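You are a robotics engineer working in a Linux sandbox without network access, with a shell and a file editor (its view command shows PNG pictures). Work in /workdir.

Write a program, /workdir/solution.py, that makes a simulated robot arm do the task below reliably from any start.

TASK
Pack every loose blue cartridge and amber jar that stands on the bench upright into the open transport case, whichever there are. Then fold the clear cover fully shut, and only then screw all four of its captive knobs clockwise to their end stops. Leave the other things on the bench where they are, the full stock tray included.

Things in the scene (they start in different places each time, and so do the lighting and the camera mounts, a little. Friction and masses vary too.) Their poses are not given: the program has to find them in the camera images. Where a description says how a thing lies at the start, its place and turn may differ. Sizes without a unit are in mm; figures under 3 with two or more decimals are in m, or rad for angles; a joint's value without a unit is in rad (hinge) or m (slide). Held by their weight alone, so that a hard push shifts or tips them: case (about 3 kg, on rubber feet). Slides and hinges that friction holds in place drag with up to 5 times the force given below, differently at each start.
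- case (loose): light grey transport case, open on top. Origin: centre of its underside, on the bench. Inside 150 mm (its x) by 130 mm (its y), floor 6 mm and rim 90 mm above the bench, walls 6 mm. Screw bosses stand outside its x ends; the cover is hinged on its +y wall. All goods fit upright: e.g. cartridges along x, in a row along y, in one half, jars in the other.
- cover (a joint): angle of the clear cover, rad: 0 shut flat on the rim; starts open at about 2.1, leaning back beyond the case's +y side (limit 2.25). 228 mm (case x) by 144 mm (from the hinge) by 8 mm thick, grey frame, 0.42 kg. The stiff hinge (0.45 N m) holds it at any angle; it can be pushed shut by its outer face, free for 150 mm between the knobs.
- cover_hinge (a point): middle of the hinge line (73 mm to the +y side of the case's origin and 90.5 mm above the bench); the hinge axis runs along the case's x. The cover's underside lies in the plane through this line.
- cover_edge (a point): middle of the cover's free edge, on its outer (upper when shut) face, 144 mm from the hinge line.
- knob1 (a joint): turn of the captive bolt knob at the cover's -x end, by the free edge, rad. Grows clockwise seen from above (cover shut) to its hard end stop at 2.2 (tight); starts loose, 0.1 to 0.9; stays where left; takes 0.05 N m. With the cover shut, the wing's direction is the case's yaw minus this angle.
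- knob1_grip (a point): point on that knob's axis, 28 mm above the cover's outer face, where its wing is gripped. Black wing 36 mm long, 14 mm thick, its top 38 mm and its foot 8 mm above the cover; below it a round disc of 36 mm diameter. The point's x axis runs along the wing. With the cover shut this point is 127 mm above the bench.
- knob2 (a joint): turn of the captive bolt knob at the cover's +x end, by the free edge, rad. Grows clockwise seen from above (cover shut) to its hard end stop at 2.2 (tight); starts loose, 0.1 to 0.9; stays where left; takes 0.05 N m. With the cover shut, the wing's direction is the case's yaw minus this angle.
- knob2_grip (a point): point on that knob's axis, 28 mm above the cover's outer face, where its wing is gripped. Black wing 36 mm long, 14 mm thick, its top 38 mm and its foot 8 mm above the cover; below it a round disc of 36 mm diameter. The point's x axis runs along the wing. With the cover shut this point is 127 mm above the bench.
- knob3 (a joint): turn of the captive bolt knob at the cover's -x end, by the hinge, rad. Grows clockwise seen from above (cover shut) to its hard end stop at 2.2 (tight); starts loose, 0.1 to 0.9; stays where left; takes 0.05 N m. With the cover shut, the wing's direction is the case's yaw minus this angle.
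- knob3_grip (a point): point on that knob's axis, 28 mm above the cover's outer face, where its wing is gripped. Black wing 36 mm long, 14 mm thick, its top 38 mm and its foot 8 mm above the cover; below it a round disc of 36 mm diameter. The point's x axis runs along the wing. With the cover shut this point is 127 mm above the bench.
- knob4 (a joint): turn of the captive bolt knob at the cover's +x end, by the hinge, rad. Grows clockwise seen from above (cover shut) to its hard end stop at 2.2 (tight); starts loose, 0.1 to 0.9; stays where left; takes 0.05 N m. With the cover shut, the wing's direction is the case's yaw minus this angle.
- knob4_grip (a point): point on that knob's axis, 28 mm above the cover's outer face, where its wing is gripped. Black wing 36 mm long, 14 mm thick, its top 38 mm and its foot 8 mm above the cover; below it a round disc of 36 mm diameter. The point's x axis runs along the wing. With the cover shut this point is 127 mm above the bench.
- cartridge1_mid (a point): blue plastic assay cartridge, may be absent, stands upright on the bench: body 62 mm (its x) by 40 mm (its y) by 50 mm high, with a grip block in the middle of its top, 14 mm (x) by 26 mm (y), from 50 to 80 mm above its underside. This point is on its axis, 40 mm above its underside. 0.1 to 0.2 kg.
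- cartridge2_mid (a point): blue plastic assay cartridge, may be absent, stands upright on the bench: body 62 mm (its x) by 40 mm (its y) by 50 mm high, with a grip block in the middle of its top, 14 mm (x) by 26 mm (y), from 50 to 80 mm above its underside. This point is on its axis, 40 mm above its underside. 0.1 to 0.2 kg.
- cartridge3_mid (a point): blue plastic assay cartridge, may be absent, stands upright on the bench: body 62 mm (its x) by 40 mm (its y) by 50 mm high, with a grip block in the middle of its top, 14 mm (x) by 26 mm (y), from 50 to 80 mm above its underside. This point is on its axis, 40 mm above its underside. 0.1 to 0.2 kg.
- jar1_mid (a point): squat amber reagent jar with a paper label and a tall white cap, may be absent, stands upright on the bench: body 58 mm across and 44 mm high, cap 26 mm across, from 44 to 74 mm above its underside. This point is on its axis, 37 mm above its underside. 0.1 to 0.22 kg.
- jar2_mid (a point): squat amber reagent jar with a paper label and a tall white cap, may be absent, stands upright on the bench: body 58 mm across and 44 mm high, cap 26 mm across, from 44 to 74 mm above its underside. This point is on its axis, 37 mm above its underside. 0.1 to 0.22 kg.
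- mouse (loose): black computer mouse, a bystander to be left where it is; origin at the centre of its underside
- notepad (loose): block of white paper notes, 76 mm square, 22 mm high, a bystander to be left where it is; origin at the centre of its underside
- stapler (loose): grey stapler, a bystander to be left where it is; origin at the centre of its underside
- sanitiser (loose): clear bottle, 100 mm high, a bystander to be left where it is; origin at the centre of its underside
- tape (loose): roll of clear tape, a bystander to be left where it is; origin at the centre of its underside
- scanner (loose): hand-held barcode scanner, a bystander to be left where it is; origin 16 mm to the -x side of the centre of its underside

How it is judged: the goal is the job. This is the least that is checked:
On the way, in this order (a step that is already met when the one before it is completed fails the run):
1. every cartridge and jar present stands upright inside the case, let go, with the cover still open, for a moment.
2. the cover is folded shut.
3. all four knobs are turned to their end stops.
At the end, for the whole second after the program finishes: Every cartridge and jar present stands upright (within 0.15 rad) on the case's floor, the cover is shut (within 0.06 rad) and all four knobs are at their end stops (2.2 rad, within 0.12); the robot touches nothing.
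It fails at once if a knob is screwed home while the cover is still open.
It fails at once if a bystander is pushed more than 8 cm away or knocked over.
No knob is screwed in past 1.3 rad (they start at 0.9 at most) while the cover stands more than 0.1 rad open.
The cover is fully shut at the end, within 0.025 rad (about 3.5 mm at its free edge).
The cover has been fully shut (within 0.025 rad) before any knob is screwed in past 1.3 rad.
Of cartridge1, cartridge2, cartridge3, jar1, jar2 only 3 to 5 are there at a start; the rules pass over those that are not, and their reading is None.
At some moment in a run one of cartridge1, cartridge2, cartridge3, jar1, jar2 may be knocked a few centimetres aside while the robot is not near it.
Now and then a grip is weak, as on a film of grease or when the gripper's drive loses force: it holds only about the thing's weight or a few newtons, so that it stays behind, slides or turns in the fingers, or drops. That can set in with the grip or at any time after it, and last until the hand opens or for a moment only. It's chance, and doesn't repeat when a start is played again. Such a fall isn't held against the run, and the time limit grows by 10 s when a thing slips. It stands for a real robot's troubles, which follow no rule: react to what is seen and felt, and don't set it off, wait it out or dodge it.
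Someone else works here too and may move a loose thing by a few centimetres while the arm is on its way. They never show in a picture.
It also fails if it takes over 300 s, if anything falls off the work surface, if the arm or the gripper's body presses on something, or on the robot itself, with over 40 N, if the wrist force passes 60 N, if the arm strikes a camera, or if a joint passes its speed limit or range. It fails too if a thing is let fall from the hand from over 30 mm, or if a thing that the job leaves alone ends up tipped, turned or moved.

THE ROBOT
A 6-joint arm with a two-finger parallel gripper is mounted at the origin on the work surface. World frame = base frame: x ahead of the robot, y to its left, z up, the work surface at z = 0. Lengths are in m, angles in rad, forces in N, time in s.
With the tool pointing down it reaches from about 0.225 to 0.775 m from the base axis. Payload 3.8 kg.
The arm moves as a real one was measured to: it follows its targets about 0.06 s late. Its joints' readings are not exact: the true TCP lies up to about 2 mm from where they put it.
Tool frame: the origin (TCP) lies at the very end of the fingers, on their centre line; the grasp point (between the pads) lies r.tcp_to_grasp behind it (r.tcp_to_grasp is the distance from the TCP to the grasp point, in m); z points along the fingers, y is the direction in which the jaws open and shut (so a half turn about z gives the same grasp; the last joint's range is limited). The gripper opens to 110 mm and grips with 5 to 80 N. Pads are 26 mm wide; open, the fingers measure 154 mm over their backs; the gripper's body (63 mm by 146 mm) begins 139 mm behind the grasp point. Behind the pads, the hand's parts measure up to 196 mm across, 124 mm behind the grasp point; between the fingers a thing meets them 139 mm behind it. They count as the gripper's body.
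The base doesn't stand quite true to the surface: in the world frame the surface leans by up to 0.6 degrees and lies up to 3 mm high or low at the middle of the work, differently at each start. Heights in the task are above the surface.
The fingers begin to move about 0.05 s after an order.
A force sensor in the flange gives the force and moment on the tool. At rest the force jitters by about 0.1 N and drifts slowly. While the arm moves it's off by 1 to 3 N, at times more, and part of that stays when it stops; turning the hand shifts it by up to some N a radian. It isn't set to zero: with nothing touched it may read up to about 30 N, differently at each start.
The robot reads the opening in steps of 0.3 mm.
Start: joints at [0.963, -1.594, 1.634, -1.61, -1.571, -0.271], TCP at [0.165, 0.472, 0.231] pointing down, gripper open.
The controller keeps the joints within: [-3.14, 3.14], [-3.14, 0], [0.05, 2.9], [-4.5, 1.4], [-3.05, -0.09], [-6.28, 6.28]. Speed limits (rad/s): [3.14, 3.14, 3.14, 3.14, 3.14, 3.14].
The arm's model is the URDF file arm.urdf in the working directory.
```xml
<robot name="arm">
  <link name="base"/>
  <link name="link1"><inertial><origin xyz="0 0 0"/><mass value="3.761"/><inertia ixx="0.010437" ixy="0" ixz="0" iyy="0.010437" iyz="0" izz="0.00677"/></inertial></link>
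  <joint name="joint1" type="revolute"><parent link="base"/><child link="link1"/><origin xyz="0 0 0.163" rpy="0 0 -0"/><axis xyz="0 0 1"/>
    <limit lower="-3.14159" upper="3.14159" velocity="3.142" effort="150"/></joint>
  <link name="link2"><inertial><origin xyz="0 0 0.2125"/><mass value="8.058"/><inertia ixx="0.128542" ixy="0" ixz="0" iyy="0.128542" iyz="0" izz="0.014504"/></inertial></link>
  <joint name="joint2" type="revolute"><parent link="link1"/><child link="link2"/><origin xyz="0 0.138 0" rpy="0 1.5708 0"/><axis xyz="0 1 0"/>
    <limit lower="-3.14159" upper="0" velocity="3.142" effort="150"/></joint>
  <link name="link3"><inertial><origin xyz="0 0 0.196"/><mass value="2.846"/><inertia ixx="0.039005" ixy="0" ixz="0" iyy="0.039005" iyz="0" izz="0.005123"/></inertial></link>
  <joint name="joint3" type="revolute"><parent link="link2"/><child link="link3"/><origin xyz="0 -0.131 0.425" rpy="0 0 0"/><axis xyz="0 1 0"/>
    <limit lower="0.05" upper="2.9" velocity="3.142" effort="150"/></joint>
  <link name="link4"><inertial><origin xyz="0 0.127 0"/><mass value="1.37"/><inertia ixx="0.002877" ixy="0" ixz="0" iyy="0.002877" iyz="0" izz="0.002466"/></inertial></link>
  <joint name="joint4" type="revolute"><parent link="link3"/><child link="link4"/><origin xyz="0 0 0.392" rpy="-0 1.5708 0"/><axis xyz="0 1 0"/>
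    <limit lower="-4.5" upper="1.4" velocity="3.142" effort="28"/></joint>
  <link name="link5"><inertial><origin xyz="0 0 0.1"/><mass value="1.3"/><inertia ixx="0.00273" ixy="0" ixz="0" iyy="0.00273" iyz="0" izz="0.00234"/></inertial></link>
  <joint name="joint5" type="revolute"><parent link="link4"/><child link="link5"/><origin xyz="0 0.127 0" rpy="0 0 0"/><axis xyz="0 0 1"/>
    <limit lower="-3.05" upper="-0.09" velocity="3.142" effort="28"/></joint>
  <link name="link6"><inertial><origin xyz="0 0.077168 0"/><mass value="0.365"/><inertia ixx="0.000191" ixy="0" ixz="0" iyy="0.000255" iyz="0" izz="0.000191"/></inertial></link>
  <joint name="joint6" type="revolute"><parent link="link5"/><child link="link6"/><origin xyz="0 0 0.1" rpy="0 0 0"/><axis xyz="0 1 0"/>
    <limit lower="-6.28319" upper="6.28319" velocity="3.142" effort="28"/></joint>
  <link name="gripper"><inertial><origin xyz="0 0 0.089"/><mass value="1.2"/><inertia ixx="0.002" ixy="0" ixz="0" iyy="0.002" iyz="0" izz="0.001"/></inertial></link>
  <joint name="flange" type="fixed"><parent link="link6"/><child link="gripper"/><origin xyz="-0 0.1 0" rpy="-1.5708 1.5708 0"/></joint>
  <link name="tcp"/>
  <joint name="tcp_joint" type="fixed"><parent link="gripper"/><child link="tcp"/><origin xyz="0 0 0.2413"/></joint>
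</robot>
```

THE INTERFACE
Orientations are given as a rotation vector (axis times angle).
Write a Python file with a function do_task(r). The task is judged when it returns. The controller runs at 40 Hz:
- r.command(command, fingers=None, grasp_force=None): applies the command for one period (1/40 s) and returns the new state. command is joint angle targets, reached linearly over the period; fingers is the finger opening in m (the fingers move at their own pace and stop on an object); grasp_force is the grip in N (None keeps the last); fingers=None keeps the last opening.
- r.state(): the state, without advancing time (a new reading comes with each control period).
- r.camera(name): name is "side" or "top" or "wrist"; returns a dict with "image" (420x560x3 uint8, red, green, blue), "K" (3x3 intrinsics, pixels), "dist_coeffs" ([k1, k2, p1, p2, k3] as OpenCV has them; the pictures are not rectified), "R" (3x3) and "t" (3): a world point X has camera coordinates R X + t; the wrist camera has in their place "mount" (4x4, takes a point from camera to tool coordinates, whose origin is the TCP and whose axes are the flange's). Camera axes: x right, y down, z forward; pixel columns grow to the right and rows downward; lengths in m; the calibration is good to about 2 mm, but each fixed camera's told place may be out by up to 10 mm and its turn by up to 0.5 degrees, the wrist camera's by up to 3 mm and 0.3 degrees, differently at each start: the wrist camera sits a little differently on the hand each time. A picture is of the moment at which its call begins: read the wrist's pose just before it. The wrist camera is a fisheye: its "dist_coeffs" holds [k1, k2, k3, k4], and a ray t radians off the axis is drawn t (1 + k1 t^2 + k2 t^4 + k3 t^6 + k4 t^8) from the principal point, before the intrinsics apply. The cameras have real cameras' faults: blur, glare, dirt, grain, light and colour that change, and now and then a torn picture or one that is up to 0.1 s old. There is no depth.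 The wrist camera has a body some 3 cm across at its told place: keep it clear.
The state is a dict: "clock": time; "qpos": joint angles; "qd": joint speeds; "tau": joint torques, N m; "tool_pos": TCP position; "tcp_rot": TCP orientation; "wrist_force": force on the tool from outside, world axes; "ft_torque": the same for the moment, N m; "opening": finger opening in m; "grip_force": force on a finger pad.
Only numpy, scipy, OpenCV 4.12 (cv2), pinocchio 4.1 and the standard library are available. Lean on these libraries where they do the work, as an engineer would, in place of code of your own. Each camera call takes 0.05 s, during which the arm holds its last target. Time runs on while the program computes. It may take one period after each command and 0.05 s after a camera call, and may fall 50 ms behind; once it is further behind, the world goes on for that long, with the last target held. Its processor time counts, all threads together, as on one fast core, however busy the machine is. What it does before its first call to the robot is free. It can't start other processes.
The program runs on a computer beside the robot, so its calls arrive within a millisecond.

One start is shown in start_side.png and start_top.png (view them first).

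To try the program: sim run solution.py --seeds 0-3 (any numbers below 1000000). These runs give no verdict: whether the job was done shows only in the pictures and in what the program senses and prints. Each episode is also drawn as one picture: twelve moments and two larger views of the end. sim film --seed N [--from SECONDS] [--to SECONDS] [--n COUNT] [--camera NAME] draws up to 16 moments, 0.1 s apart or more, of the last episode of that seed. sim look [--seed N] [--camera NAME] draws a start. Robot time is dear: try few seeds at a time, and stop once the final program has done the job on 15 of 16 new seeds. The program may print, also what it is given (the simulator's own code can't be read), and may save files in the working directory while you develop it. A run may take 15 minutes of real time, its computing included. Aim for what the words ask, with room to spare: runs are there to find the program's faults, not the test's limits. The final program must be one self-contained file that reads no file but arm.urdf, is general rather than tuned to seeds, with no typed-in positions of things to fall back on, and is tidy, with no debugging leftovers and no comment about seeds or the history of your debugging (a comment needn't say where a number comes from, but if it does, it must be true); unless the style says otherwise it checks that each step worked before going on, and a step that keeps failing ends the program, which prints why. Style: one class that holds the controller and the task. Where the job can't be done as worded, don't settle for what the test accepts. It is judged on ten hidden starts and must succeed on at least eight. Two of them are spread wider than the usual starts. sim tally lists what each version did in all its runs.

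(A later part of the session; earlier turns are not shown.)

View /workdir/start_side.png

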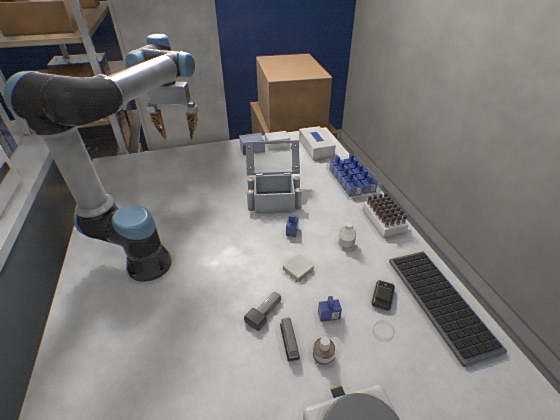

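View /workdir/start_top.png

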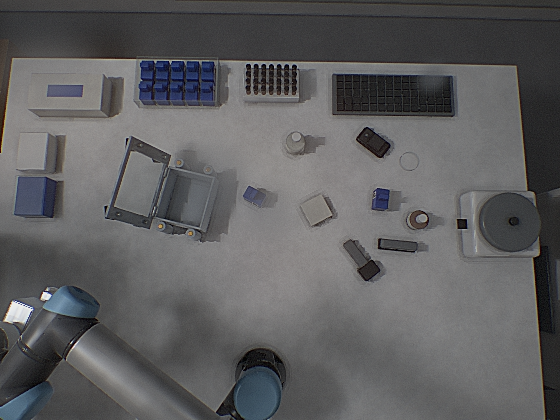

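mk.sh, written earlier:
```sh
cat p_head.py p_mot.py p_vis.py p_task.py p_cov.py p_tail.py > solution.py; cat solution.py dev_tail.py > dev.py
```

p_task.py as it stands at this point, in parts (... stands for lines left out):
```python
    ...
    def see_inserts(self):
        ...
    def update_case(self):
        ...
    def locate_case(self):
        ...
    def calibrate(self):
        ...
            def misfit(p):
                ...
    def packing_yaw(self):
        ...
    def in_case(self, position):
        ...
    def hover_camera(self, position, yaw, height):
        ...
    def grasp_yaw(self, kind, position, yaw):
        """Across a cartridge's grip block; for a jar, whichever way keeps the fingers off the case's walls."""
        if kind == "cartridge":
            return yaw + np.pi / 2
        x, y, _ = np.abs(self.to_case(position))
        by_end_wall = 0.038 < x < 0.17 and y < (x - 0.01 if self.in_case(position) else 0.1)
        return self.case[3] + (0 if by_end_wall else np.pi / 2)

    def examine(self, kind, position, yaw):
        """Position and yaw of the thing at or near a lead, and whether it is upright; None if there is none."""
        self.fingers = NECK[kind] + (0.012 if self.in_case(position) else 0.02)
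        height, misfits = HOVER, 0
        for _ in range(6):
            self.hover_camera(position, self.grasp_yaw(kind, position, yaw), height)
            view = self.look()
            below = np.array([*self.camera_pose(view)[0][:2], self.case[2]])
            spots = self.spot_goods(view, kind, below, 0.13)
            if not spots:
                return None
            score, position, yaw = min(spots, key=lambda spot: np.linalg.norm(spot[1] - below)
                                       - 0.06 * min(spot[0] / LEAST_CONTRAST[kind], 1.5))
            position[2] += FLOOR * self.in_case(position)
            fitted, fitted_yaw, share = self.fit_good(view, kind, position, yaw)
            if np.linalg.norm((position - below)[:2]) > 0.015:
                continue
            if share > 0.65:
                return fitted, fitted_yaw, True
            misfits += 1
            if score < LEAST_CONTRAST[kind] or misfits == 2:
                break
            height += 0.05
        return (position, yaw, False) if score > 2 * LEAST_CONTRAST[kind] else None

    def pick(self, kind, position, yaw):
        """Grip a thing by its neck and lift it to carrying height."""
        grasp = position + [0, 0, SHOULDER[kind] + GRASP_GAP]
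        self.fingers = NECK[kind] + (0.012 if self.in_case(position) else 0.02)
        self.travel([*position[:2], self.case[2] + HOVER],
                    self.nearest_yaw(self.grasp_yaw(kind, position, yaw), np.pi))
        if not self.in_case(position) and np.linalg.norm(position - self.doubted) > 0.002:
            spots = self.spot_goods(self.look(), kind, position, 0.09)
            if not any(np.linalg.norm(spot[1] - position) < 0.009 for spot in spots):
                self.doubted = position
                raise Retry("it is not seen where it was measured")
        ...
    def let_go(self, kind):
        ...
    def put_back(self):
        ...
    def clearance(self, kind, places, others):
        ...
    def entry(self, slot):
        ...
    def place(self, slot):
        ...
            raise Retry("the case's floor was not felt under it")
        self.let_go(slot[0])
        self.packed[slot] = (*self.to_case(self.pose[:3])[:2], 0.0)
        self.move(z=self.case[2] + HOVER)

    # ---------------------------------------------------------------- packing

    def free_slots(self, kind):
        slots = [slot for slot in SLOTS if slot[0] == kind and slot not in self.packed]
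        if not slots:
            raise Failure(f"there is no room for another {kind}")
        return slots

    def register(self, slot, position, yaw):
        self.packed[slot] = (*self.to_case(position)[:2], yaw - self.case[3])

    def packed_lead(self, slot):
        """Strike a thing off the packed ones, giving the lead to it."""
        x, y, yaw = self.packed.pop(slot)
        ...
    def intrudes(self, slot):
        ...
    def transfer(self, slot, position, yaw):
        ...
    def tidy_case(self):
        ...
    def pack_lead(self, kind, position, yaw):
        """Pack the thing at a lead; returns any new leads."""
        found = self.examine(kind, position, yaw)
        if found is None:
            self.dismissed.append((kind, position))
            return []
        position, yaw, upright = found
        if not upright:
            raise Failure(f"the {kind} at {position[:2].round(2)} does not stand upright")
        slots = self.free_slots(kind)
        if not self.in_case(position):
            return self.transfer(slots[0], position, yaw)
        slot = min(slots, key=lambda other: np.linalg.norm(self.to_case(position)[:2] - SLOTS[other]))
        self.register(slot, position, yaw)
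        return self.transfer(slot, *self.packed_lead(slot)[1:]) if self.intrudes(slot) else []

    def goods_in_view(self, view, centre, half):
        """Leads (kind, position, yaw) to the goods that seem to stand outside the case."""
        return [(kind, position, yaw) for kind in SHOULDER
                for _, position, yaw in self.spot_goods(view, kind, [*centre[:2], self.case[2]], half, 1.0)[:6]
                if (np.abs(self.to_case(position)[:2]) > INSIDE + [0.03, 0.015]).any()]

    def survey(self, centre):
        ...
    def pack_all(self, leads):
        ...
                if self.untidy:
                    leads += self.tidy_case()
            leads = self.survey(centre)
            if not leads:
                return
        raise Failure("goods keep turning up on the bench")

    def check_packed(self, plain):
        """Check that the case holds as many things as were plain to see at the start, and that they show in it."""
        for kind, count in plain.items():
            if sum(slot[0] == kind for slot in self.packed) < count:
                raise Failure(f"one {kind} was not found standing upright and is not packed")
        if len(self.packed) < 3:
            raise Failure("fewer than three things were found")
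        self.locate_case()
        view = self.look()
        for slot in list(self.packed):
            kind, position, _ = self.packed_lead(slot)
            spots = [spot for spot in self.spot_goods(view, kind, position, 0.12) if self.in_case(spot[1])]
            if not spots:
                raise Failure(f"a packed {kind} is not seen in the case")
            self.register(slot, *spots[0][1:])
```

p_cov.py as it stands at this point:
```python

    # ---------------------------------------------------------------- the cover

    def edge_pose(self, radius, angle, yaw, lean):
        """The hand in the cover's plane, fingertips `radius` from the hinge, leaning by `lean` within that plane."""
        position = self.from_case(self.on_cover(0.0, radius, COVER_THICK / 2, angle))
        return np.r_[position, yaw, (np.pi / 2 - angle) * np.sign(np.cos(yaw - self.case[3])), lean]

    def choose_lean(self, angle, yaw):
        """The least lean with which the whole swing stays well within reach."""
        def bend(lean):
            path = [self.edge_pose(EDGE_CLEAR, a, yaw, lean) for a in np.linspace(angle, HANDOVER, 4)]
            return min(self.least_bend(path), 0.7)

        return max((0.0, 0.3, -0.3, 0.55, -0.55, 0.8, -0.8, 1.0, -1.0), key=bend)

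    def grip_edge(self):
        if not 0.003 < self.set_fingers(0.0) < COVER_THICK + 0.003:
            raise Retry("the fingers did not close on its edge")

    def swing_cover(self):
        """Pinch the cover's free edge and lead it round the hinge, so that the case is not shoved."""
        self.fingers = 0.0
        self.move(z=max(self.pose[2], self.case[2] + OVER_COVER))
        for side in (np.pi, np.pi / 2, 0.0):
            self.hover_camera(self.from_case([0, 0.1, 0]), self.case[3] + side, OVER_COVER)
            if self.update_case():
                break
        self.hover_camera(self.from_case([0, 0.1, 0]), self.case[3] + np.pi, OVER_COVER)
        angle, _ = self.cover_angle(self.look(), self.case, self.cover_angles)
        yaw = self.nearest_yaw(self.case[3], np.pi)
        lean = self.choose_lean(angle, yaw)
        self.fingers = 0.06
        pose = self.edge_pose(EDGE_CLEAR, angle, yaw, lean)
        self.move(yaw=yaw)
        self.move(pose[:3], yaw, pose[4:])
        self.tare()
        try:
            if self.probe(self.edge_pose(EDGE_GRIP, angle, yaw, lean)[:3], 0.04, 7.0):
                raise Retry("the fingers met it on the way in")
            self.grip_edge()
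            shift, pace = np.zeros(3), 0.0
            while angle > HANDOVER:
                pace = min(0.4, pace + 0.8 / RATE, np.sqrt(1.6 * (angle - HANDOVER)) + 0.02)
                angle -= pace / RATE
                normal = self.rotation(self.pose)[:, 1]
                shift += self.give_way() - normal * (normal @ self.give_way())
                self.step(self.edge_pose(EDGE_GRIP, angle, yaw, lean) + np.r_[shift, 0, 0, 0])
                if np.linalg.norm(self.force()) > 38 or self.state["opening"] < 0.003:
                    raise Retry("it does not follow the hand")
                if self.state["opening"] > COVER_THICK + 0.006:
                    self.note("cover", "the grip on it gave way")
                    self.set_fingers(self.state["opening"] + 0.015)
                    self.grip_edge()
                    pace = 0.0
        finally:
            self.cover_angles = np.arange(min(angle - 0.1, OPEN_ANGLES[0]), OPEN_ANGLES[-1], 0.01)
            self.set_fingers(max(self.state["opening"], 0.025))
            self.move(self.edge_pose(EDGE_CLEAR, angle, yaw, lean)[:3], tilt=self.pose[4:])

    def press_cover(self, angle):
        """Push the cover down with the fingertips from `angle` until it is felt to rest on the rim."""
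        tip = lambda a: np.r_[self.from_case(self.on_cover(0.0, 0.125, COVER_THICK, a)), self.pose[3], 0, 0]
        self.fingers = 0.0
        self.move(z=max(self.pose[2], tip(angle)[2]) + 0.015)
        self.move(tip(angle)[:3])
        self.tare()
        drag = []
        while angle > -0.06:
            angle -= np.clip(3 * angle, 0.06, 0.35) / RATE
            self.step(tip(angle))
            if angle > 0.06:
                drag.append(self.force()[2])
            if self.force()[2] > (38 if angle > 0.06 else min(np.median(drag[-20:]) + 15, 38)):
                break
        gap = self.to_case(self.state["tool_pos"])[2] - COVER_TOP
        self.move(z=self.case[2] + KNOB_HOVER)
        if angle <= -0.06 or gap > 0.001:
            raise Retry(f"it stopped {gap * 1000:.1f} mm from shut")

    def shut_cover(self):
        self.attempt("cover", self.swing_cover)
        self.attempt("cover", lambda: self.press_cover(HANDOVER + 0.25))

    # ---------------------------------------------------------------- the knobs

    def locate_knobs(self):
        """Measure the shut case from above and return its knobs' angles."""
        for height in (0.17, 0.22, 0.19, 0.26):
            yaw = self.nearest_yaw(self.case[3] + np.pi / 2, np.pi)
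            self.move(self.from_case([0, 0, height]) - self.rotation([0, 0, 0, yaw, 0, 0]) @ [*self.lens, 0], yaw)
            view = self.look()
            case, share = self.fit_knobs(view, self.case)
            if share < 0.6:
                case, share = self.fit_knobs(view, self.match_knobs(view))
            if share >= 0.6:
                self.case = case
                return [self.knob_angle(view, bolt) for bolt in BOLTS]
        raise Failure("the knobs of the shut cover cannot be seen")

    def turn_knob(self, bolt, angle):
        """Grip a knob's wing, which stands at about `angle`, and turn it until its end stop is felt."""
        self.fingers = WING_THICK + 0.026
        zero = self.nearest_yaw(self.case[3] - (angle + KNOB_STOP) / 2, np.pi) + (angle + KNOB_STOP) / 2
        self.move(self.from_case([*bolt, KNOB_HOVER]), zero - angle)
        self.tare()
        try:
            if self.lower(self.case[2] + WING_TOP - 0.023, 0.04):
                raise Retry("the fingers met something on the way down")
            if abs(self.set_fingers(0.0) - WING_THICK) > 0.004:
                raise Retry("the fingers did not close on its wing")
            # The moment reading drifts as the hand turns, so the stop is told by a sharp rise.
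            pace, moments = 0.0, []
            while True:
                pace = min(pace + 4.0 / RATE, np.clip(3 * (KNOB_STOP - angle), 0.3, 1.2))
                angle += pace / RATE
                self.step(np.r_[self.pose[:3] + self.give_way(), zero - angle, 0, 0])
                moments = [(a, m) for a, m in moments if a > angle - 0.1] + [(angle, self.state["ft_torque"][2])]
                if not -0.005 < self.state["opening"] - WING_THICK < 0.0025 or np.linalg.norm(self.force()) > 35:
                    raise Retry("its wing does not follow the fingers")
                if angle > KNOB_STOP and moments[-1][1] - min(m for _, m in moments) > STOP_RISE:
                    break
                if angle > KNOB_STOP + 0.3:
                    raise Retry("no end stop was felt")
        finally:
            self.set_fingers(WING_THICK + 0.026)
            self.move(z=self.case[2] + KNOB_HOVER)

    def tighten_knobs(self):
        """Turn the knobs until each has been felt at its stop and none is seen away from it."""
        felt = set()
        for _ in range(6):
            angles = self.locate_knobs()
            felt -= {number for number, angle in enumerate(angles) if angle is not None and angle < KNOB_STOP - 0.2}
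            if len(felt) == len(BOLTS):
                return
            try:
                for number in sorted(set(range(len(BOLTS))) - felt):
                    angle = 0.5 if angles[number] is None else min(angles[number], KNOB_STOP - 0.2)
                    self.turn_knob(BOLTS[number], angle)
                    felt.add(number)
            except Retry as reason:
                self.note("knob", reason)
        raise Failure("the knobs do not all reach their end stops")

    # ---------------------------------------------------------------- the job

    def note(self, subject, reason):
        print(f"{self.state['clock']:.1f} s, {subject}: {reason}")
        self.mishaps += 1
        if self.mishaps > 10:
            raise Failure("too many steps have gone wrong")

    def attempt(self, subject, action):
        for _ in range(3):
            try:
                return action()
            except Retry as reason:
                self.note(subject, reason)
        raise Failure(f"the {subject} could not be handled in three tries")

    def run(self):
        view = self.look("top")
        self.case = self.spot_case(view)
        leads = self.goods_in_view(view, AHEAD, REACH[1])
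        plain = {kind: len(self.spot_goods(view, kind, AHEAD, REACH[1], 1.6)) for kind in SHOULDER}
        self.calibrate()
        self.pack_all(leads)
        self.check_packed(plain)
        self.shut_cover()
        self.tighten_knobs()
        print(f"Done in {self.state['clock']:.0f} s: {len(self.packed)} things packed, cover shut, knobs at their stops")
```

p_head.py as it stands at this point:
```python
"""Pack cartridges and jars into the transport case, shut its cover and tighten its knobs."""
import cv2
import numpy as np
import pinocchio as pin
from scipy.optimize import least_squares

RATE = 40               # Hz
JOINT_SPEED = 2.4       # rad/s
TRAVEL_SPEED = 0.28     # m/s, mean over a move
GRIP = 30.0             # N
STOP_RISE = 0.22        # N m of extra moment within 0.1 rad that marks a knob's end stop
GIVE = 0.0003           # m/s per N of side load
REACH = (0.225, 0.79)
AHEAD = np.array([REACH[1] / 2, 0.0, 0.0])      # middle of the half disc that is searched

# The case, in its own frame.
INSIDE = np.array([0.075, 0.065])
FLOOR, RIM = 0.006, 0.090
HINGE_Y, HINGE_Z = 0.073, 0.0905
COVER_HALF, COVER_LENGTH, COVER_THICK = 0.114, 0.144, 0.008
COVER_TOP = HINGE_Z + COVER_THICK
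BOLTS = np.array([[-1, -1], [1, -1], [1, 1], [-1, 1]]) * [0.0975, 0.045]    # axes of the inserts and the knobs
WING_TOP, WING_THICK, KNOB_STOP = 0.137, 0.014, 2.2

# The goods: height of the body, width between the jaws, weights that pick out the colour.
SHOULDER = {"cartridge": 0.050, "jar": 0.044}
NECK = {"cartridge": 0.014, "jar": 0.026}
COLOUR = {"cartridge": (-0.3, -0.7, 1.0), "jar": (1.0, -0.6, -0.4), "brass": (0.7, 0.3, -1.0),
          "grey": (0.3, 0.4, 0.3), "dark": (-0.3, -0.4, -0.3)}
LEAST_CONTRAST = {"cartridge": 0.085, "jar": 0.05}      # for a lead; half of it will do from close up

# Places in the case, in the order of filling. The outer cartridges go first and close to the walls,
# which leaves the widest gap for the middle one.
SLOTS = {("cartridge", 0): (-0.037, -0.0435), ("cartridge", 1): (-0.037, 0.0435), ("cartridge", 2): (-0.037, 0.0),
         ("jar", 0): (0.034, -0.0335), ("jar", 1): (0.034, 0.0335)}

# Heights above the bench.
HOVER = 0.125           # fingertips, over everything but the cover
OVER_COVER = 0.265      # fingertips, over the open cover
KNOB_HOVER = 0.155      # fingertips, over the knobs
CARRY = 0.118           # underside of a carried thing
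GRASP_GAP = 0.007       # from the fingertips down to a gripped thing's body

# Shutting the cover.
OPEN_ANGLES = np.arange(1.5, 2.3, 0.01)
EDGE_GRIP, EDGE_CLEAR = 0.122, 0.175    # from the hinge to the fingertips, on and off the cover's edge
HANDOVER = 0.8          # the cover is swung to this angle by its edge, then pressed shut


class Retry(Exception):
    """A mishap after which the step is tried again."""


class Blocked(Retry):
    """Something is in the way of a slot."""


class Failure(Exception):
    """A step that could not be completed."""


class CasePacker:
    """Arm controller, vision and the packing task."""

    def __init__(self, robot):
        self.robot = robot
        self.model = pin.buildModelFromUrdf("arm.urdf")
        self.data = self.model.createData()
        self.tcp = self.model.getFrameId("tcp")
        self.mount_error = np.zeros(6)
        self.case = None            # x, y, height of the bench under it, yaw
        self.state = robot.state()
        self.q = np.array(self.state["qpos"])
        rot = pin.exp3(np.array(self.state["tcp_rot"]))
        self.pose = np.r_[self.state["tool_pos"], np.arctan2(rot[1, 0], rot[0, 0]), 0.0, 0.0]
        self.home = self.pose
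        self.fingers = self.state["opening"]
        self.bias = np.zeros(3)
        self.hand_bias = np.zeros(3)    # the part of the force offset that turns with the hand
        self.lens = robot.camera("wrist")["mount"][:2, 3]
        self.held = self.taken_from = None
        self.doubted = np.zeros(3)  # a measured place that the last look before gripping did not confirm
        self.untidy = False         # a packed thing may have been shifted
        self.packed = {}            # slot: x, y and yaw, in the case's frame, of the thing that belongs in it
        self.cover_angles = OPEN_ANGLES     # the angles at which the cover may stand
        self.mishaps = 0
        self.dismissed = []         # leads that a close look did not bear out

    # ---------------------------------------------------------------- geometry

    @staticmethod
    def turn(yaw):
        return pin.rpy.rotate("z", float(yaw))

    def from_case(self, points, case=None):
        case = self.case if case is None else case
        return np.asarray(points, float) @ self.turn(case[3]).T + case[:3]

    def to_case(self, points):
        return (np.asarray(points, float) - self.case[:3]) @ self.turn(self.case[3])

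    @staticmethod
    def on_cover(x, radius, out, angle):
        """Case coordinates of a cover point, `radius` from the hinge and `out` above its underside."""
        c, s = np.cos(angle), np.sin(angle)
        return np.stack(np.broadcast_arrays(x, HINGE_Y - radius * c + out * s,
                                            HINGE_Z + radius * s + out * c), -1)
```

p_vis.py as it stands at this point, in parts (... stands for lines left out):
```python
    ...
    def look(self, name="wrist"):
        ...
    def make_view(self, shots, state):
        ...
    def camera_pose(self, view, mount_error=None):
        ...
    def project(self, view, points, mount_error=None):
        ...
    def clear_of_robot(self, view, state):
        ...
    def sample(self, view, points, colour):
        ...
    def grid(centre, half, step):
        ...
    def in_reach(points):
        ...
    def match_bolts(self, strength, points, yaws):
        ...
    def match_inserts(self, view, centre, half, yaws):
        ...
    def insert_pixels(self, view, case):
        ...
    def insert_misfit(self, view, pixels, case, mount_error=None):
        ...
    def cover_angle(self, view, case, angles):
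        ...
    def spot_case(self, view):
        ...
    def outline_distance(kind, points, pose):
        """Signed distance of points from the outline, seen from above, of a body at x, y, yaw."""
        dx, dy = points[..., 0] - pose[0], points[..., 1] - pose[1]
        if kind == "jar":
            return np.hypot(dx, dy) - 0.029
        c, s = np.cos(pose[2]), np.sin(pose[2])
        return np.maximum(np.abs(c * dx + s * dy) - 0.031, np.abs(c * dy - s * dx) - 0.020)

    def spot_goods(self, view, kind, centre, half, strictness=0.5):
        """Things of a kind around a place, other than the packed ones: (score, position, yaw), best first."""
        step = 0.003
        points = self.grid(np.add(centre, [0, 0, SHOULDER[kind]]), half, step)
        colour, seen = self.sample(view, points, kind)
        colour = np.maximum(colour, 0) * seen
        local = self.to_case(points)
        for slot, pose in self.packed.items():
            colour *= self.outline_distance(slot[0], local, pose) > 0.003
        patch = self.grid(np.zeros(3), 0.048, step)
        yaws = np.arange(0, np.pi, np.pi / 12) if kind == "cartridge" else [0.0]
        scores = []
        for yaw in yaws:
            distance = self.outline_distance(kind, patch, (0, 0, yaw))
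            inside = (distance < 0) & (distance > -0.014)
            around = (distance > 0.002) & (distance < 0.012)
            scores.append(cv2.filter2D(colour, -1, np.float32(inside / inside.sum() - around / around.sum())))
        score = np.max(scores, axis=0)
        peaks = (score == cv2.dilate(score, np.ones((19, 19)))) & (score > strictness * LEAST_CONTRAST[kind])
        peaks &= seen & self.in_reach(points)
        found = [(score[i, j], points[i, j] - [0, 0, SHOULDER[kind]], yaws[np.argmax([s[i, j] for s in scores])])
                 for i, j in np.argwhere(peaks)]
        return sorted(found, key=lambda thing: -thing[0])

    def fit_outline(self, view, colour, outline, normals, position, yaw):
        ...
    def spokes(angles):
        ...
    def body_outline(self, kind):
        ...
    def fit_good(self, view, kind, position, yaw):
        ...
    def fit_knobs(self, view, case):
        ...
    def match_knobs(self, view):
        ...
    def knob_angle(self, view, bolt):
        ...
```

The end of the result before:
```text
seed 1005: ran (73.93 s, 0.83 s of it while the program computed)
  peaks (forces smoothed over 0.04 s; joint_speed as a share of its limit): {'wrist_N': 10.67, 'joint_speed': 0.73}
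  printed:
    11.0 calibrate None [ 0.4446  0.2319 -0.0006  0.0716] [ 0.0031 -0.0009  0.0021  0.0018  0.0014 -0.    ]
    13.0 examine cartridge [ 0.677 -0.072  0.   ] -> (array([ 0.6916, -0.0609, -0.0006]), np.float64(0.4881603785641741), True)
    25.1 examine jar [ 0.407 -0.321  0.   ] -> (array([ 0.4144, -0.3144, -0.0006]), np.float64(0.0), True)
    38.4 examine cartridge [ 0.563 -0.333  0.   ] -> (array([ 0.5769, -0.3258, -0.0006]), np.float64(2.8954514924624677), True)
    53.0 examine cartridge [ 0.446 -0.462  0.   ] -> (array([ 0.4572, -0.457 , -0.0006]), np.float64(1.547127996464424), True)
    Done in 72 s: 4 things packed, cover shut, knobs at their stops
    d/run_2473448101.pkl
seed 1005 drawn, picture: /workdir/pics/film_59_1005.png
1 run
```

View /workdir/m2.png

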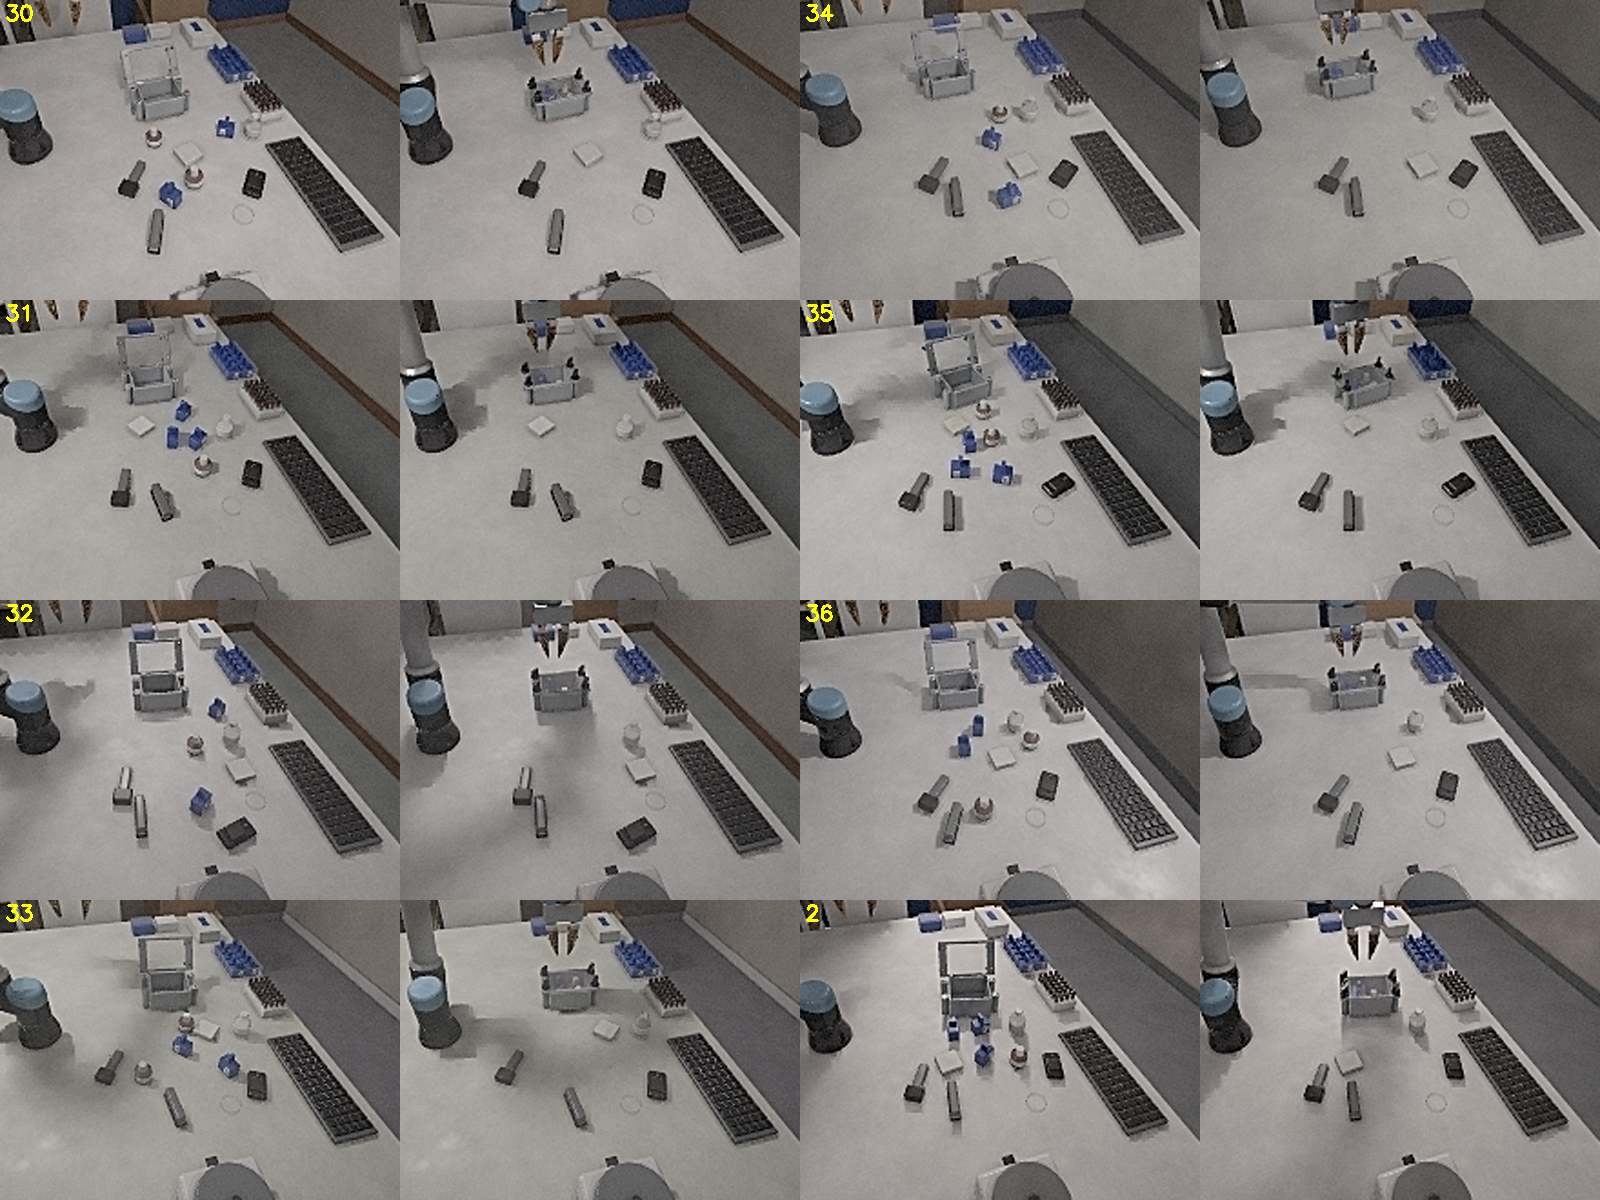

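```bash
cd /workdir; cp d/run_2473448101.pkl keep/s1005.pkl; cat > t10.py <<'E'
exec(open('lib.py').read())
V,T=load('keep/s1005.pkl');I=[]
for k,w in enumerate(V):
    if w['case'] is None: w['case']=V[1]['case']
    v=use(w);J=np.array([.455,-.205,0]);px=P.project(v,J+[0,0,.044])
    sp=[(round(float(s[0]),3),s[1][:2].round(3)) for s in P.spot_goods(v,'jar',J,.06,.2) if np.linalg.norm(s[1]-J)<.04]
    if sp or 'mount' not in v: print(k,round(w['state']['clock']),'mount' in v,px.round(),sp)
    if k==0 or k>=len(V)-4 and k<len(V)-2 or k==10:
        g=P.grid(J+[0,0,.044],.15,.0006);m=P.project(v,g).astype('f4');I.append(np.clip(cv2.remap(v['image']*(.6+.4*v['clear'][...,None]),m,None,cv2.INTER_CUBIC)[::-1,::-1,::-1]*170,0,255).astype('u1'))
sheet(I)
E
python3 t10.py
```

View /workdir/m.png

```text
0 0 False [324. 217.] [(0.035, array([ 0.464, -0.205]))]
4 6 True [451. 213.] [(0.068, array([ 0.482, -0.178])), (0.037, array([ 0.443, -0.205]))]
5 8 True [292.  13.] [(0.083, array([ 0.479, -0.187]))]
6 12 True [412. 168.] [(0.066, array([ 0.482, -0.19 ]))]
7 13 True [419. 168.] [(0.063, array([ 0.482, -0.19 ]))]
8 14 True [421. 203.] [(0.062, array([ 0.488, -0.193]))]
9 18 True [280.  28.] [(0.073, array([ 0.476, -0.184]))]
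10 25 True [246. 229.] [(0.029, array([ 0.473, -0.196]))]
12 31 True [311.  25.] [(0.082, array([ 0.479, -0.184]))]
13 38 True [356. 219.] [(0.04, array([ 0.479, -0.196]))]
14 38 True [363. 214.] [(0.053, array([ 0.479, -0.196]))]
16 44 True [280.  11.] [(0.086, array([ 0.476, -0.181]))]
17 52 True [146. 166.] [(0.044, array([ 0.473, -0.205]))]
18 53 True [148. 172.] [(0.046, array([ 0.473, -0.205]))]
19 54 True [159. 215.] [(0.049, array([ 0.479, -0.205]))]
20 59 True [279.  19.] [(0.075, array([ 0.476, -0.184]))]
22 70 False [324. 217.] [(0.024, array([ 0.461, -0.202]))]
23 72 True [295.  13.] [(0.091, array([ 0.476, -0.181]))]
24 72 True [295.  13.] [(0.094, array([ 0.476, -0.181]))]
```

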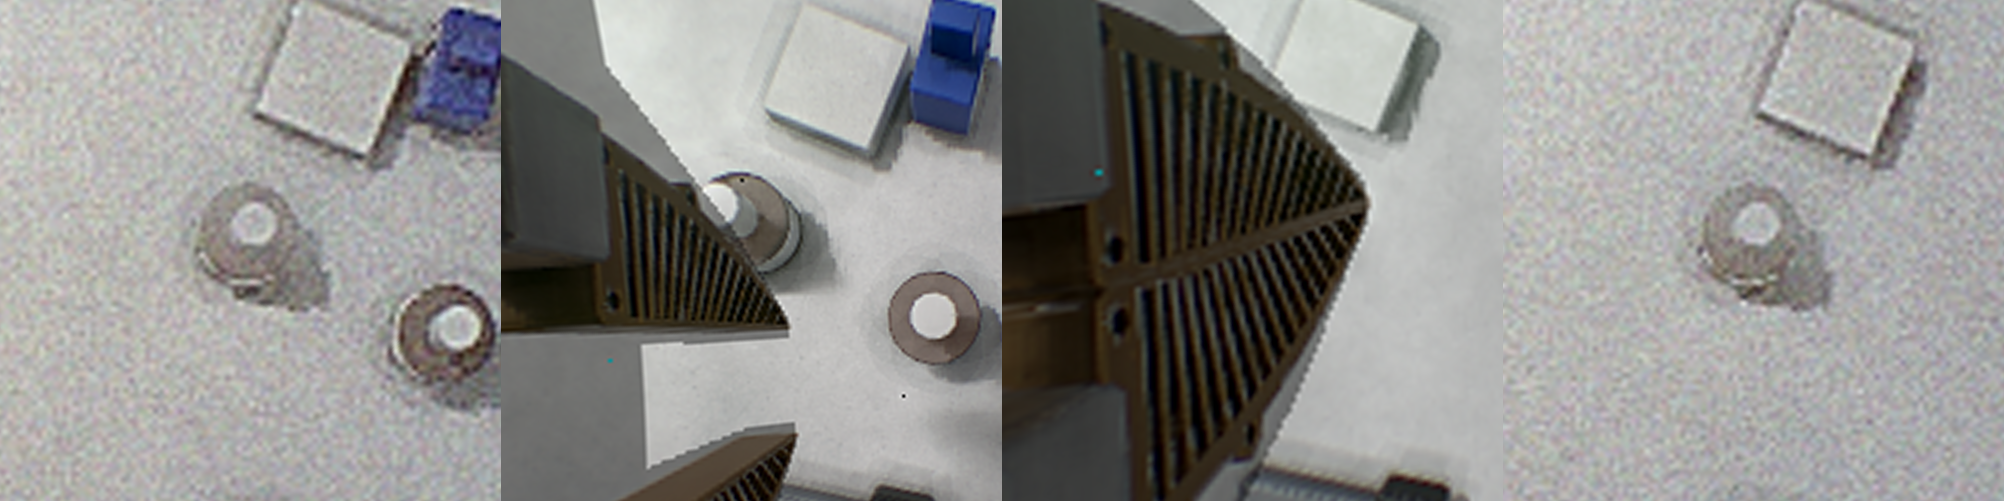

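```bash
cd /workdir; cat > t11.py <<'E'
exec(open('lib.py').read())
for f in sorted(glob.glob('d/top_*')):
    L=load(f);v=P.make_view(L[:3],st);P.case=P.spot_case(v);P.packed={};s=P.make_view([L[5]]*3,st)
    T=P.goods_in_view(v,AHEAD,.79);o=[]
    for k in SHOULDER:
        for sc,p,y in P.spot_goods(s,k,AHEAD,.79,.7):
            d=min([np.linalg.norm(p-t[1]) for t in T if t[0]==k]+[9]);x=np.abs(P.to_case(p)[:2])
            o.append('%s%.3f%s'%(k[0],sc,'' if d<.04 else '*case' if (x<[.16,.25]).all() else '*'))
    print(len(T),' '.join(o))
print()
for f in glob.glob('keep/*'):
    V,T=load(f);o=[]
    for w in V[1:]:
        if 'mount' not in w['shots'][0] or w['held']: continue
        v=use(w);c=P.camera_pose(v)[0]
        o+=[(round(float(sc),3),*P.to_case(p)[:2].round(2).tolist()) for sc,p,y in P.spot_goods(v,'jar',[c[0],c[1],0],.3,.7) if sc<.06]
    print(f,len(V),o)
E
python3 t11.py
```

```text
4 c0.306 c0.269 c0.080* j0.100 j0.085
4 c0.145 c0.144 c0.093* c0.083* j0.083
4 c0.221 c0.194 c0.193 j0.105
3 c0.307 c0.305 j0.074
4 c0.285 c0.269 c0.107* j0.130 j0.108 j0.067* j0.059* j0.054* j0.044* j0.040* j0.037*
5 c0.298 c0.277 c0.204 c0.110* j0.120 j0.080 j0.072*
4 c0.336 c0.323 c0.120* j0.068 j0.067
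3 c0.245 c0.242 c0.119* j0.075 j0.044*
5 c0.319 c0.274 c0.262 j0.095 j0.089
4 c0.323 c0.285 c0.139* j0.096 j0.095
5 c0.301 c0.290 c0.209 j0.078 j0.069
3 c0.413 c0.384 c0.077* j0.089 j0.064* j0.043* j0.038*
5 c0.394 c0.392 c0.356 c0.152* j0.110 j0.104
5 c0.267 c0.251 c0.243 c0.243* c0.142* j0.083 j0.081
3 c0.302 c0.213 c0.073* j0.093 j0.037* j0.036*
3 c0.339 c0.310 c0.296* c0.097* j0.062

keep/run_1399371508.pkl 13 [(0.054, -0.12, -0.08), (0.049, 0.11, -0.04), (0.049, 0.08, -0.06), (0.045, 0.1, 0.06), (0.045, 0.08, 0.03), (0.04, -0.14, 0.03), (0.05, -0.12, -0.08), (0.049, -0.11, -0.04), (0.044, 0.11, -0.04), (0.044, 0.09, -0.06), (0.042, 0.1, 0.02), (0.042, 0.13, 0.05), (0.038, -0.11, 0.06), (0.051, 0.14, 0.04), (0.047, -0.13, 0.04), (0.045, 0.12, -0.04), (0.051, 0.1, 0.03), (0.05, 0.1, -0.03), (0.036, 0.13, -0.23), (0.057, 0.1, 0.07), (0.054, 0.12, -0.02), (0.052, 0.14, 0.07), (0.042, -0.09, -0.05), (0.037, -0.3, -0.15), (0.036, -0.13, 0.05), (0.036, 0.07, -0.37), (0.042, 0.13, -0.03), (0.038, -0.07, -0.01), (0.038, -0.11, 0.0), (0.048, 0.11, -0.01), (0.047, 0.14, 0.06), (0.043, -0.31, -0.36), (0.042, -0.08, -0.39), (0.039, 0.06, -0.38), (0.037, -0.11, -0.06), (0.037, -0.32, -0.28), (0.048, 0.11, 0.04), (0.046, 0.11, 0.07), (0.045, 0.12, -0.03), (0.044, 0.1, -0.06), (0.042, 0.12, -0.23), (0.041, -0.13, -0.04), (0.057, 0.12, -0.0), (0.054, 0.12, 0.11), (0.053, 0.11, -0.04), (0.052, 0.1, 0.1), (0.049, -0.08, 0.13), (0.049, 0.14, 0.09), (0.044, -0.13, 0.1), (0.042, -0.11, -0.04), (0.041, -0.1, -0.0), (0.04, -0.11, 0.07), (0.058, 0.1, 0.1), (0.056, 0.13, 0.09), (0.043, -0.11, -0.0), (0.042, -0.31, -0.36), (0.04, -0.28, -0.36), (0.039, -0.11, 0.06), (0.038, -0.13, 0.09), (0.036, 0.14, -0.03)]
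keep/s1005.pkl 25 [(0.043, 0.1, 0.07), (0.043, 0.09, 0.05), (0.041, 0.12, 0.02), (0.044, 0.12, 0.02), (0.042, 0.11, 0.06), (0.04, 0.14, 0.05), (0.045, 0.12, 0.07), (0.043, 0.1, 0.03), (0.058, 0.12, 0.08), (0.054, 0.12, -0.03), (0.051, 0.11, -0.07), (0.05, 0.01, -0.38), (0.037, 0.22, -0.59), (0.043, -0.08, -0.58), (0.039, -0.02, -0.52), (0.039, 0.0, -0.43), (0.053, 0.0, -0.43), (0.044, -0.0, -0.44), (0.044, -0.0, -0.44), (0.049, 0.0, -0.44), (0.048, 0.09, 0.07), (0.041, 0.09, -0.05), (0.049, 0.09, 0.07), (0.049, 0.12, 0.08), (0.042, 0.09, -0.04)]
keep/run_1408999992.pkl 20 [(0.042, 0.23, -0.25), (0.043, 0.1, 0.09), (0.037, 0.11, -0.02), (0.043, 0.09, -0.02), (0.042, 0.13, -0.03), (0.039, 0.1, 0.09), (0.036, 0.12, -0.06), (0.037, 0.12, 0.04), (0.036, 0.1, 0.07), (0.036, 0.11, -0.03), (0.04, 0.12, -0.05), (0.037, -0.09, -0.03), (0.036, -0.13, -0.03), (0.052, 0.12, 0.1), (0.051, -0.1, 0.1), (0.05, -0.08, -0.02), (0.05, -0.12, -0.01), (0.046, -0.09, 0.06), (0.043, 0.12, 0.13), (0.043, 0.12, -0.05), (0.041, 0.12, 0.06), (0.035, 0.17, -0.29), (0.05, 0.11, 0.06), (0.047, 0.11, -0.05), (0.047, 0.09, -0.02), (0.045, -0.13, 0.1), (0.043, -0.14, -0.02), (0.041, 0.1, 0.08), (0.04, 0.11, 0.04), (0.038, 0.11, -0.06), (0.038, 0.13, -0.04), (0.041, 0.11, 0.07), (0.039, 0.12, -0.07), (0.038, 0.11, -0.03), (0.037, -0.12, -0.07), (0.036, 0.12, 0.04), (0.049, 0.12, 0.09), (0.042, -0.1, 0.09), (0.041, 0.13, 0.05), (0.036, -0.08, -0.04), (0.035, 0.12, 0.12), (0.035, -0.12, -0.02), (0.035, -0.09, 0.05), (0.043, 0.12, 0.08), (0.039, -0.11, 0.08), (0.038, 0.13, 0.04), (0.04, -0.09, 0.08), (0.038, 0.11, 0.08)]
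keep/run_1454751426.pkl 44 [(0.037, -0.12, -0.07), (0.037, -0.12, -0.03), (0.035, 0.11, 0.03), (0.037, -0.11, -0.08), (0.037, -0.11, -0.04), (0.041, -0.12, 0.02), (0.037, 0.12, -0.04), (0.036, 0.12, 0.02), (0.037, 0.12, -0.07), (0.037, 0.1, -0.03), (0.057, -0.15, -0.36), (0.056, 0.09, -0.4), (0.04, -0.16, -0.5), (0.039, -0.28, -0.34), (0.037, -0.07, -0.41), (0.037, -0.31, -0.38), (0.035, 0.04, -0.43), (0.039, -0.12, -0.07), (0.036, -0.11, -0.03), (0.041, -0.12, 0.02), (0.039, -0.13, 0.05), (0.039, 0.12, -0.04), (0.047, -0.28, -0.34), (0.036, -0.06, -0.4), (0.055, -0.3, -0.38), (0.055, -0.3, -0.38), (0.053, -0.3, -0.38), (0.038, -0.07, -0.41), (0.053, -0.3, -0.38), (0.037, -0.07, -0.41), (0.055, -0.3, -0.38), (0.037, -0.07, -0.41), (0.055, -0.3, -0.38), (0.037, -0.07, -0.41), (0.046, -0.29, -0.38), (0.045, -0.29, -0.38), (0.038, -0.07, -0.41), (0.057, -0.3, -0.38), (0.058, -0.3, -0.38), (0.045, -0.29, -0.38), (0.038, -0.07, -0.41), (0.045, -0.29, -0.38), (0.038, -0.07, -0.41), (0.052, -0.3, -0.38), (0.035, -0.07, -0.41), (0.052, -0.3, -0.38), (0.056, -0.3, -0.38), (0.036, -0.29, -0.3), (0.035, -0.07, -0.41)]
keep/run_1500077848.pkl 54 [(0.045, -0.07, -0.25), (0.035, 0.1, 0.03), (0.044, -0.25, -0.35), (0.039, -0.12, 0.04), (0.053, -0.09, -0.29), (0.043, -0.02, -0.03), (0.036, 0.13, -0.03), (0.046, -0.12, 0.04), (0.045, -0.11, 0.08), (0.039, 0.12, 0.04), (0.044, -0.13, 0.07), (0.055, -0.02, -0.03), (0.039, -0.1, 0.08), (0.038, -0.11, 0.04), (0.039, -0.2, -0.48), (0.058, -0.04, -0.4), (0.036, -0.13, -0.04), (0.036, -0.09, -0.03), (0.059, -0.02, 0.03), (0.048, -0.1, 0.07), (0.044, -0.02, 0.04), (0.042, -0.04, -0.35), (0.042, -0.11, -0.05), (0.041, -0.11, -0.01), (0.042, -0.02, 0.03), (0.04, -0.1, 0.07), (0.037, -0.11, 0.04), (0.037, 0.11, 0.04), (0.056, -0.01, 0.03), (0.046, -0.12, -0.05), (0.044, -0.1, -0.02), (0.041, -0.12, 0.05), (0.038, -0.13, 0.05), (0.036, -0.02, 0.03), (0.042, -0.23, -0.47), (0.058, -0.11, -0.01), (0.053, -0.1, -0.05), (0.052, -0.11, 0.09), (0.035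, 0.14, 0.09)]
```

```bash
cd /workdir; python3 - <<'E'
def sub(f,*pairs):
    s=open(f).read()
    for a,b in pairs:
        assert a in s,(f,a)
        s=s.replace(a,b)
    open(f,'w').write(s)
s=open('p_task.py').read()
i=s.index("    def goods_in_view(");j=s.index("    def check_packed(")
s=s[:i]+'''    def sightings(self, view, centre, half, kinds=tuple(SHOULDER)):
        """(score, kind, position, yaw) of what looks like goods outside the case."""
        found = []
        for kind in kinds:
            for score, position, yaw in self.spot_goods(view, kind, [*centre[:2], self.case[2]], half, 0.9):
                # The brass inserts can pass for a faint jar, so faint things must be further from the case.
                margin = (0.02, 0.015) if score > 1.4 * LEAST_CONTRAST[kind] else (0.08, 0.07)
                if (np.abs(self.to_case(position)[:2]) > INSIDE + margin).any():
                    found.append((score, kind, position, yaw))
        return found

    def fixed_sightings(self):
        """From the top camera, and from the side one for jars, whose colour glare can hide from above."""
        return (self.sightings(self.look("top"), AHEAD, REACH[1])
                + self.sightings(self.look("side"), AHEAD, REACH[1], ["jar"]))

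    @staticmethod
    def best_leads(sightings):
        """The clearest few distinct sightings of each kind, as leads (kind, position, yaw)."""
        leads = []
        for _, kind, position, yaw in sorted(sightings, key=lambda sighting: -sighting[0]):
            taken = [lead[1] for lead in leads if lead[0] == kind]
            if len(taken) < 4 and all(np.linalg.norm(position - other) > 0.04 for other in taken):
                leads.append((kind, position, yaw))
        return leads

    def survey(self):
        """Leads to goods still on the bench, from a sweep of the wrist camera and from the fixed cameras."""
        self.fingers = 0.0
        self.move(z=self.case[2] + OVER_COVER)
        sightings = []
        for station in np.mean(REACH) * self.spokes(np.linspace(-0.8, 0.8, 5)):
            self.move(station, self.packing_yaw(), z=self.pose[2])
            sightings += self.sightings(self.look(), station, 0.35)
        self.move(self.home[:3], z=self.pose[2])
        return self.best_leads(sightings + self.fixed_sightings())

    def follow(self, leads):
        """Pack whatever the leads turn up, nearest to the case first."""
        while leads:
            lead = min(leads, key=lambda other: np.linalg.norm(other[1] - self.case[:3]))
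            leads = [other for other in leads if other[0] != lead[0] or np.linalg.norm(other[1] - lead[1]) > 0.03]
            if self.free_slots(lead[0]):
                leads += self.pack_lead(*lead)
            if self.untidy:
                leads += self.tidy_case()

    def pack_all(self, leads):
        """Pack until a survey of the bench turns up nothing more."""
        self.follow(leads)
        progress = None
        while progress != (len(self.packed), self.mishaps):
            progress = (len(self.packed), self.mishaps)
            self.follow(self.survey())

'''+s[j:]
i=s.index("    def free_slots(");j=s.index("    def register(")
s=s[:i]+'''    def free_slots(self, kind):
        return [slot for slot in SLOTS if slot[0] == kind and slot not in self.packed]

'''+s[j:]
i=s.index("    def examine(");j=s.index("    def pick(")
s=s[:i]+'''    def examine(self, kind, position, yaw):
        """Position and yaw of the thing at or near a lead, and whether it is upright; None if there is none."""
        self.fingers = NECK[kind] + (0.012 if self.in_case(position) else 0.02)
        # Glare moves with the camera, so a second look is taken from elsewhere; a jar's round outline
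        # can be measured from aside as well.
        aside = 0.08 if kind == "jar" and not self.in_case(position) else 0.0
        found = None
        for height, offset in ((HOVER, 0.0), (HOVER + 0.04, aside)):
            shift = self.rotation(self.pose) @ [offset, 0.0, 0.0]
            for _ in range(3):
                self.hover_camera(position + shift, self.grasp_yaw(kind, position, yaw), height)
                view = self.look()
                aim = np.array([*self.camera_pose(view)[0][:2], self.case[2]]) - shift
                spots = self.spot_goods(view, kind, aim, 0.13)
                if not spots:
                    break
                score, place, turn = min(spots, key=lambda spot: np.linalg.norm(spot[1] - aim)
                                         - 0.06 * min(spot[0] / LEAST_CONTRAST[kind], 1.5))
                place[2] += FLOOR * self.in_case(place)
                fitted, fitted_yaw, share = self.fit_good(view, kind, place, turn)
                centred = np.linalg.norm((place - aim)[:2]) < 0.015
                if centred and share > 0.65:
                    return fitted, fitted_yaw, True
                if centred and score > 2 * LEAST_CONTRAST[kind]:
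                    found = place, turn, False
                if centred or (score < LEAST_CONTRAST[kind] and share < 0.65):
                    break
                position, yaw = place, turn
        return found

'''+s[j:]
open('p_task.py','w').write(s)
sub('p_task.py',('''        if found is None:
            self.dismissed.append((kind, position))
            return []
''','''        if found is None:
            return []
'''),('''        if not upright:
            raise Failure(f"the {kind} at {position[:2].round(2)} does not stand upright")
''','''        if not upright and self.mishaps:
            raise Failure(f"the {kind} at {position[:2].round(2)} has fallen over")
        if not upright:
            return []
'''))
sub('p_cov.py',('''        view = self.look("top")
        self.case = self.spot_case(view)
        leads = self.goods_in_view(view, AHEAD, REACH[1])
''','''        view = self.look("top")
        self.case = self.spot_case(view)
        leads = self.best_leads(self.fixed_sightings())
'''))
sub('p_head.py',("        self.dismissed = []         # leads that a close look did not bear out\n",""),("for a lead; half of it will do from close up","of a clear sighting; less will do from close up"))
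sub('p_vis.py',("strictness=0.5","strictness=0.4"))
E
sh mk.sh; cat dev.py > inj4.py; cat >> inj4.py <<'E'
Dev.shut_cover=Dev.tighten_knobs=lambda s:None
_ex=Dev.examine;_bl=CasePacker.best_leads
def ex(s,*a):
    r=_ex(s,*a);print(round(s.state['clock'],1),'examine',a[0],a[1][:2],'->',r and (r[0][:2],r[2]));return r
Dev.examine=ex
# development only: hide the fixed cameras' jars at the start, so that the survey has to find them
n=[0]
def bl(S):
    n[0]+=1;L=_bl(S);print('leads',[(k[0],p[:2].round(2).tolist(),round(float(max(x[0] for x in S if x[2] is p)),3)) for k,p,y in L])
    return [l for l in L if n[0]>1 or l[0]!='jar']
Dev.best_leads=staticmethod(bl)
E
sim run inj4.py --seeds 1005,4
```

```text
seed 1005: ran (100.52 s, 0.95 s of it while the program computed)
  peaks (forces smoothed over 0.04 s; joint_speed as a share of its limit): {'wrist_N': 9.82, 'joint_speed': 0.73}
  printed:
    leads [('c', [0.57, -0.33], 0.26), ('c', [0.45, -0.46], 0.246), ('c', [0.68, -0.07], 0.196), ('j', [0.41, -0.32], 0.077), ('j', [0.48, -0.19], 0.06)]
    11.7 calibrate None [ 0.4446  0.2319 -0.0007  0.0716] [ 0.0031 -0.001   0.0021  0.0017  0.0014 -0.    ]
    13.7 examine cartridge [ 0.677 -0.072] -> (array([ 0.6916, -0.0609]), True)
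    25.9 examine cartridge [ 0.566 -0.333] -> (array([ 0.5765, -0.326 ]), True)
    40.5 examine cartridge [ 0.446 -0.462] -> (array([ 0.4572, -0.457 ]), True)
    leads [('j', [0.41, -0.32], 0.076), ('j', [0.69, -0.35], 0.071), ('j', [0.48, -0.19], 0.067)]
    63.6 examine jar [ 0.4775 -0.192 ] -> (array([ 0.4757, -0.1944]), True)
    75.9 examine jar [ 0.407 -0.324] -> (array([ 0.4144, -0.3145]), True)
    leads [('j', [0.69, -0.35], 0.072)]
    Done in 99 s: 5 things packed, cover shut, knobs at their stops
    d/run_2659296481.pkl
seed 4: ran (91.52 s, 0.89 s of it while the program computed)
  peaks (forces smoothed over 0.04 s; joint_speed as a share of its limit): {'wrist_N': 6.9, 'joint_speed': 0.73}
  printed:
    leads [('c', [0.61, -0.2], 0.337), ('c', [0.52, -0.24], 0.325), ('j', [0.3, -0.31], 0.126), ('j', [0.48, -0.11], 0.119), ('j', [0.66, -0.41], 0.07), ('j', [0.7, -0.37], 0.064)]
    12.2 calibrate None [ 0.5772  0.069   0.0017 -0.2027] [ 0.0021 -0.0013 -0.0019  0.0015 -0.0023 -0.0002]
    14.1 examine cartridge [ 0.608 -0.201] -> (array([ 0.618 , -0.2011]), True)
    26.3 examine cartridge [ 0.518 -0.243] -> (array([ 0.5302, -0.2458]), True)
    leads [('j', [0.3, -0.31], 0.121), ('j', [0.48, -0.11], 0.116), ('j', [0.7, -0.37], 0.077), ('j', [0.66, -0.41], 0.067)]
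    48.5 examine jar [ 0.485 -0.108] -> (array([ 0.4917, -0.1095]), True)
    60.8 examine jar [ 0.698 -0.369] -> None
    63.6 examine jar [ 0.299 -0.309] -> None
    66.4 examine jar [ 0.662 -0.411] -> None
    leads [('j', [0.3, -0.31], 0.12), ('j', [0.66, -0.41], 0.071), ('j', [0.7, -0.37], 0.069), ('j', [0.38, -0.42], 0.049)]
    79.7 examine jar [ 0.698 -0.369] -> None
    82.6 examine jar [ 0.299 -0.309] -> None
    85.3 examine jar [ 0.662 -0.408] -> None
    87.7 examine jar [ 0.383 -0.42 ] -> None
    Done in 90 s: 3 things packed, cover shut, knobs at their stops
    d/run_2662459647.pkl
seed 4 drawn, picture: /workdir/pics/film_61_4.png
seed 1005 drawn, picture: /workdir/pics/film_61_1005.png
2 run
```

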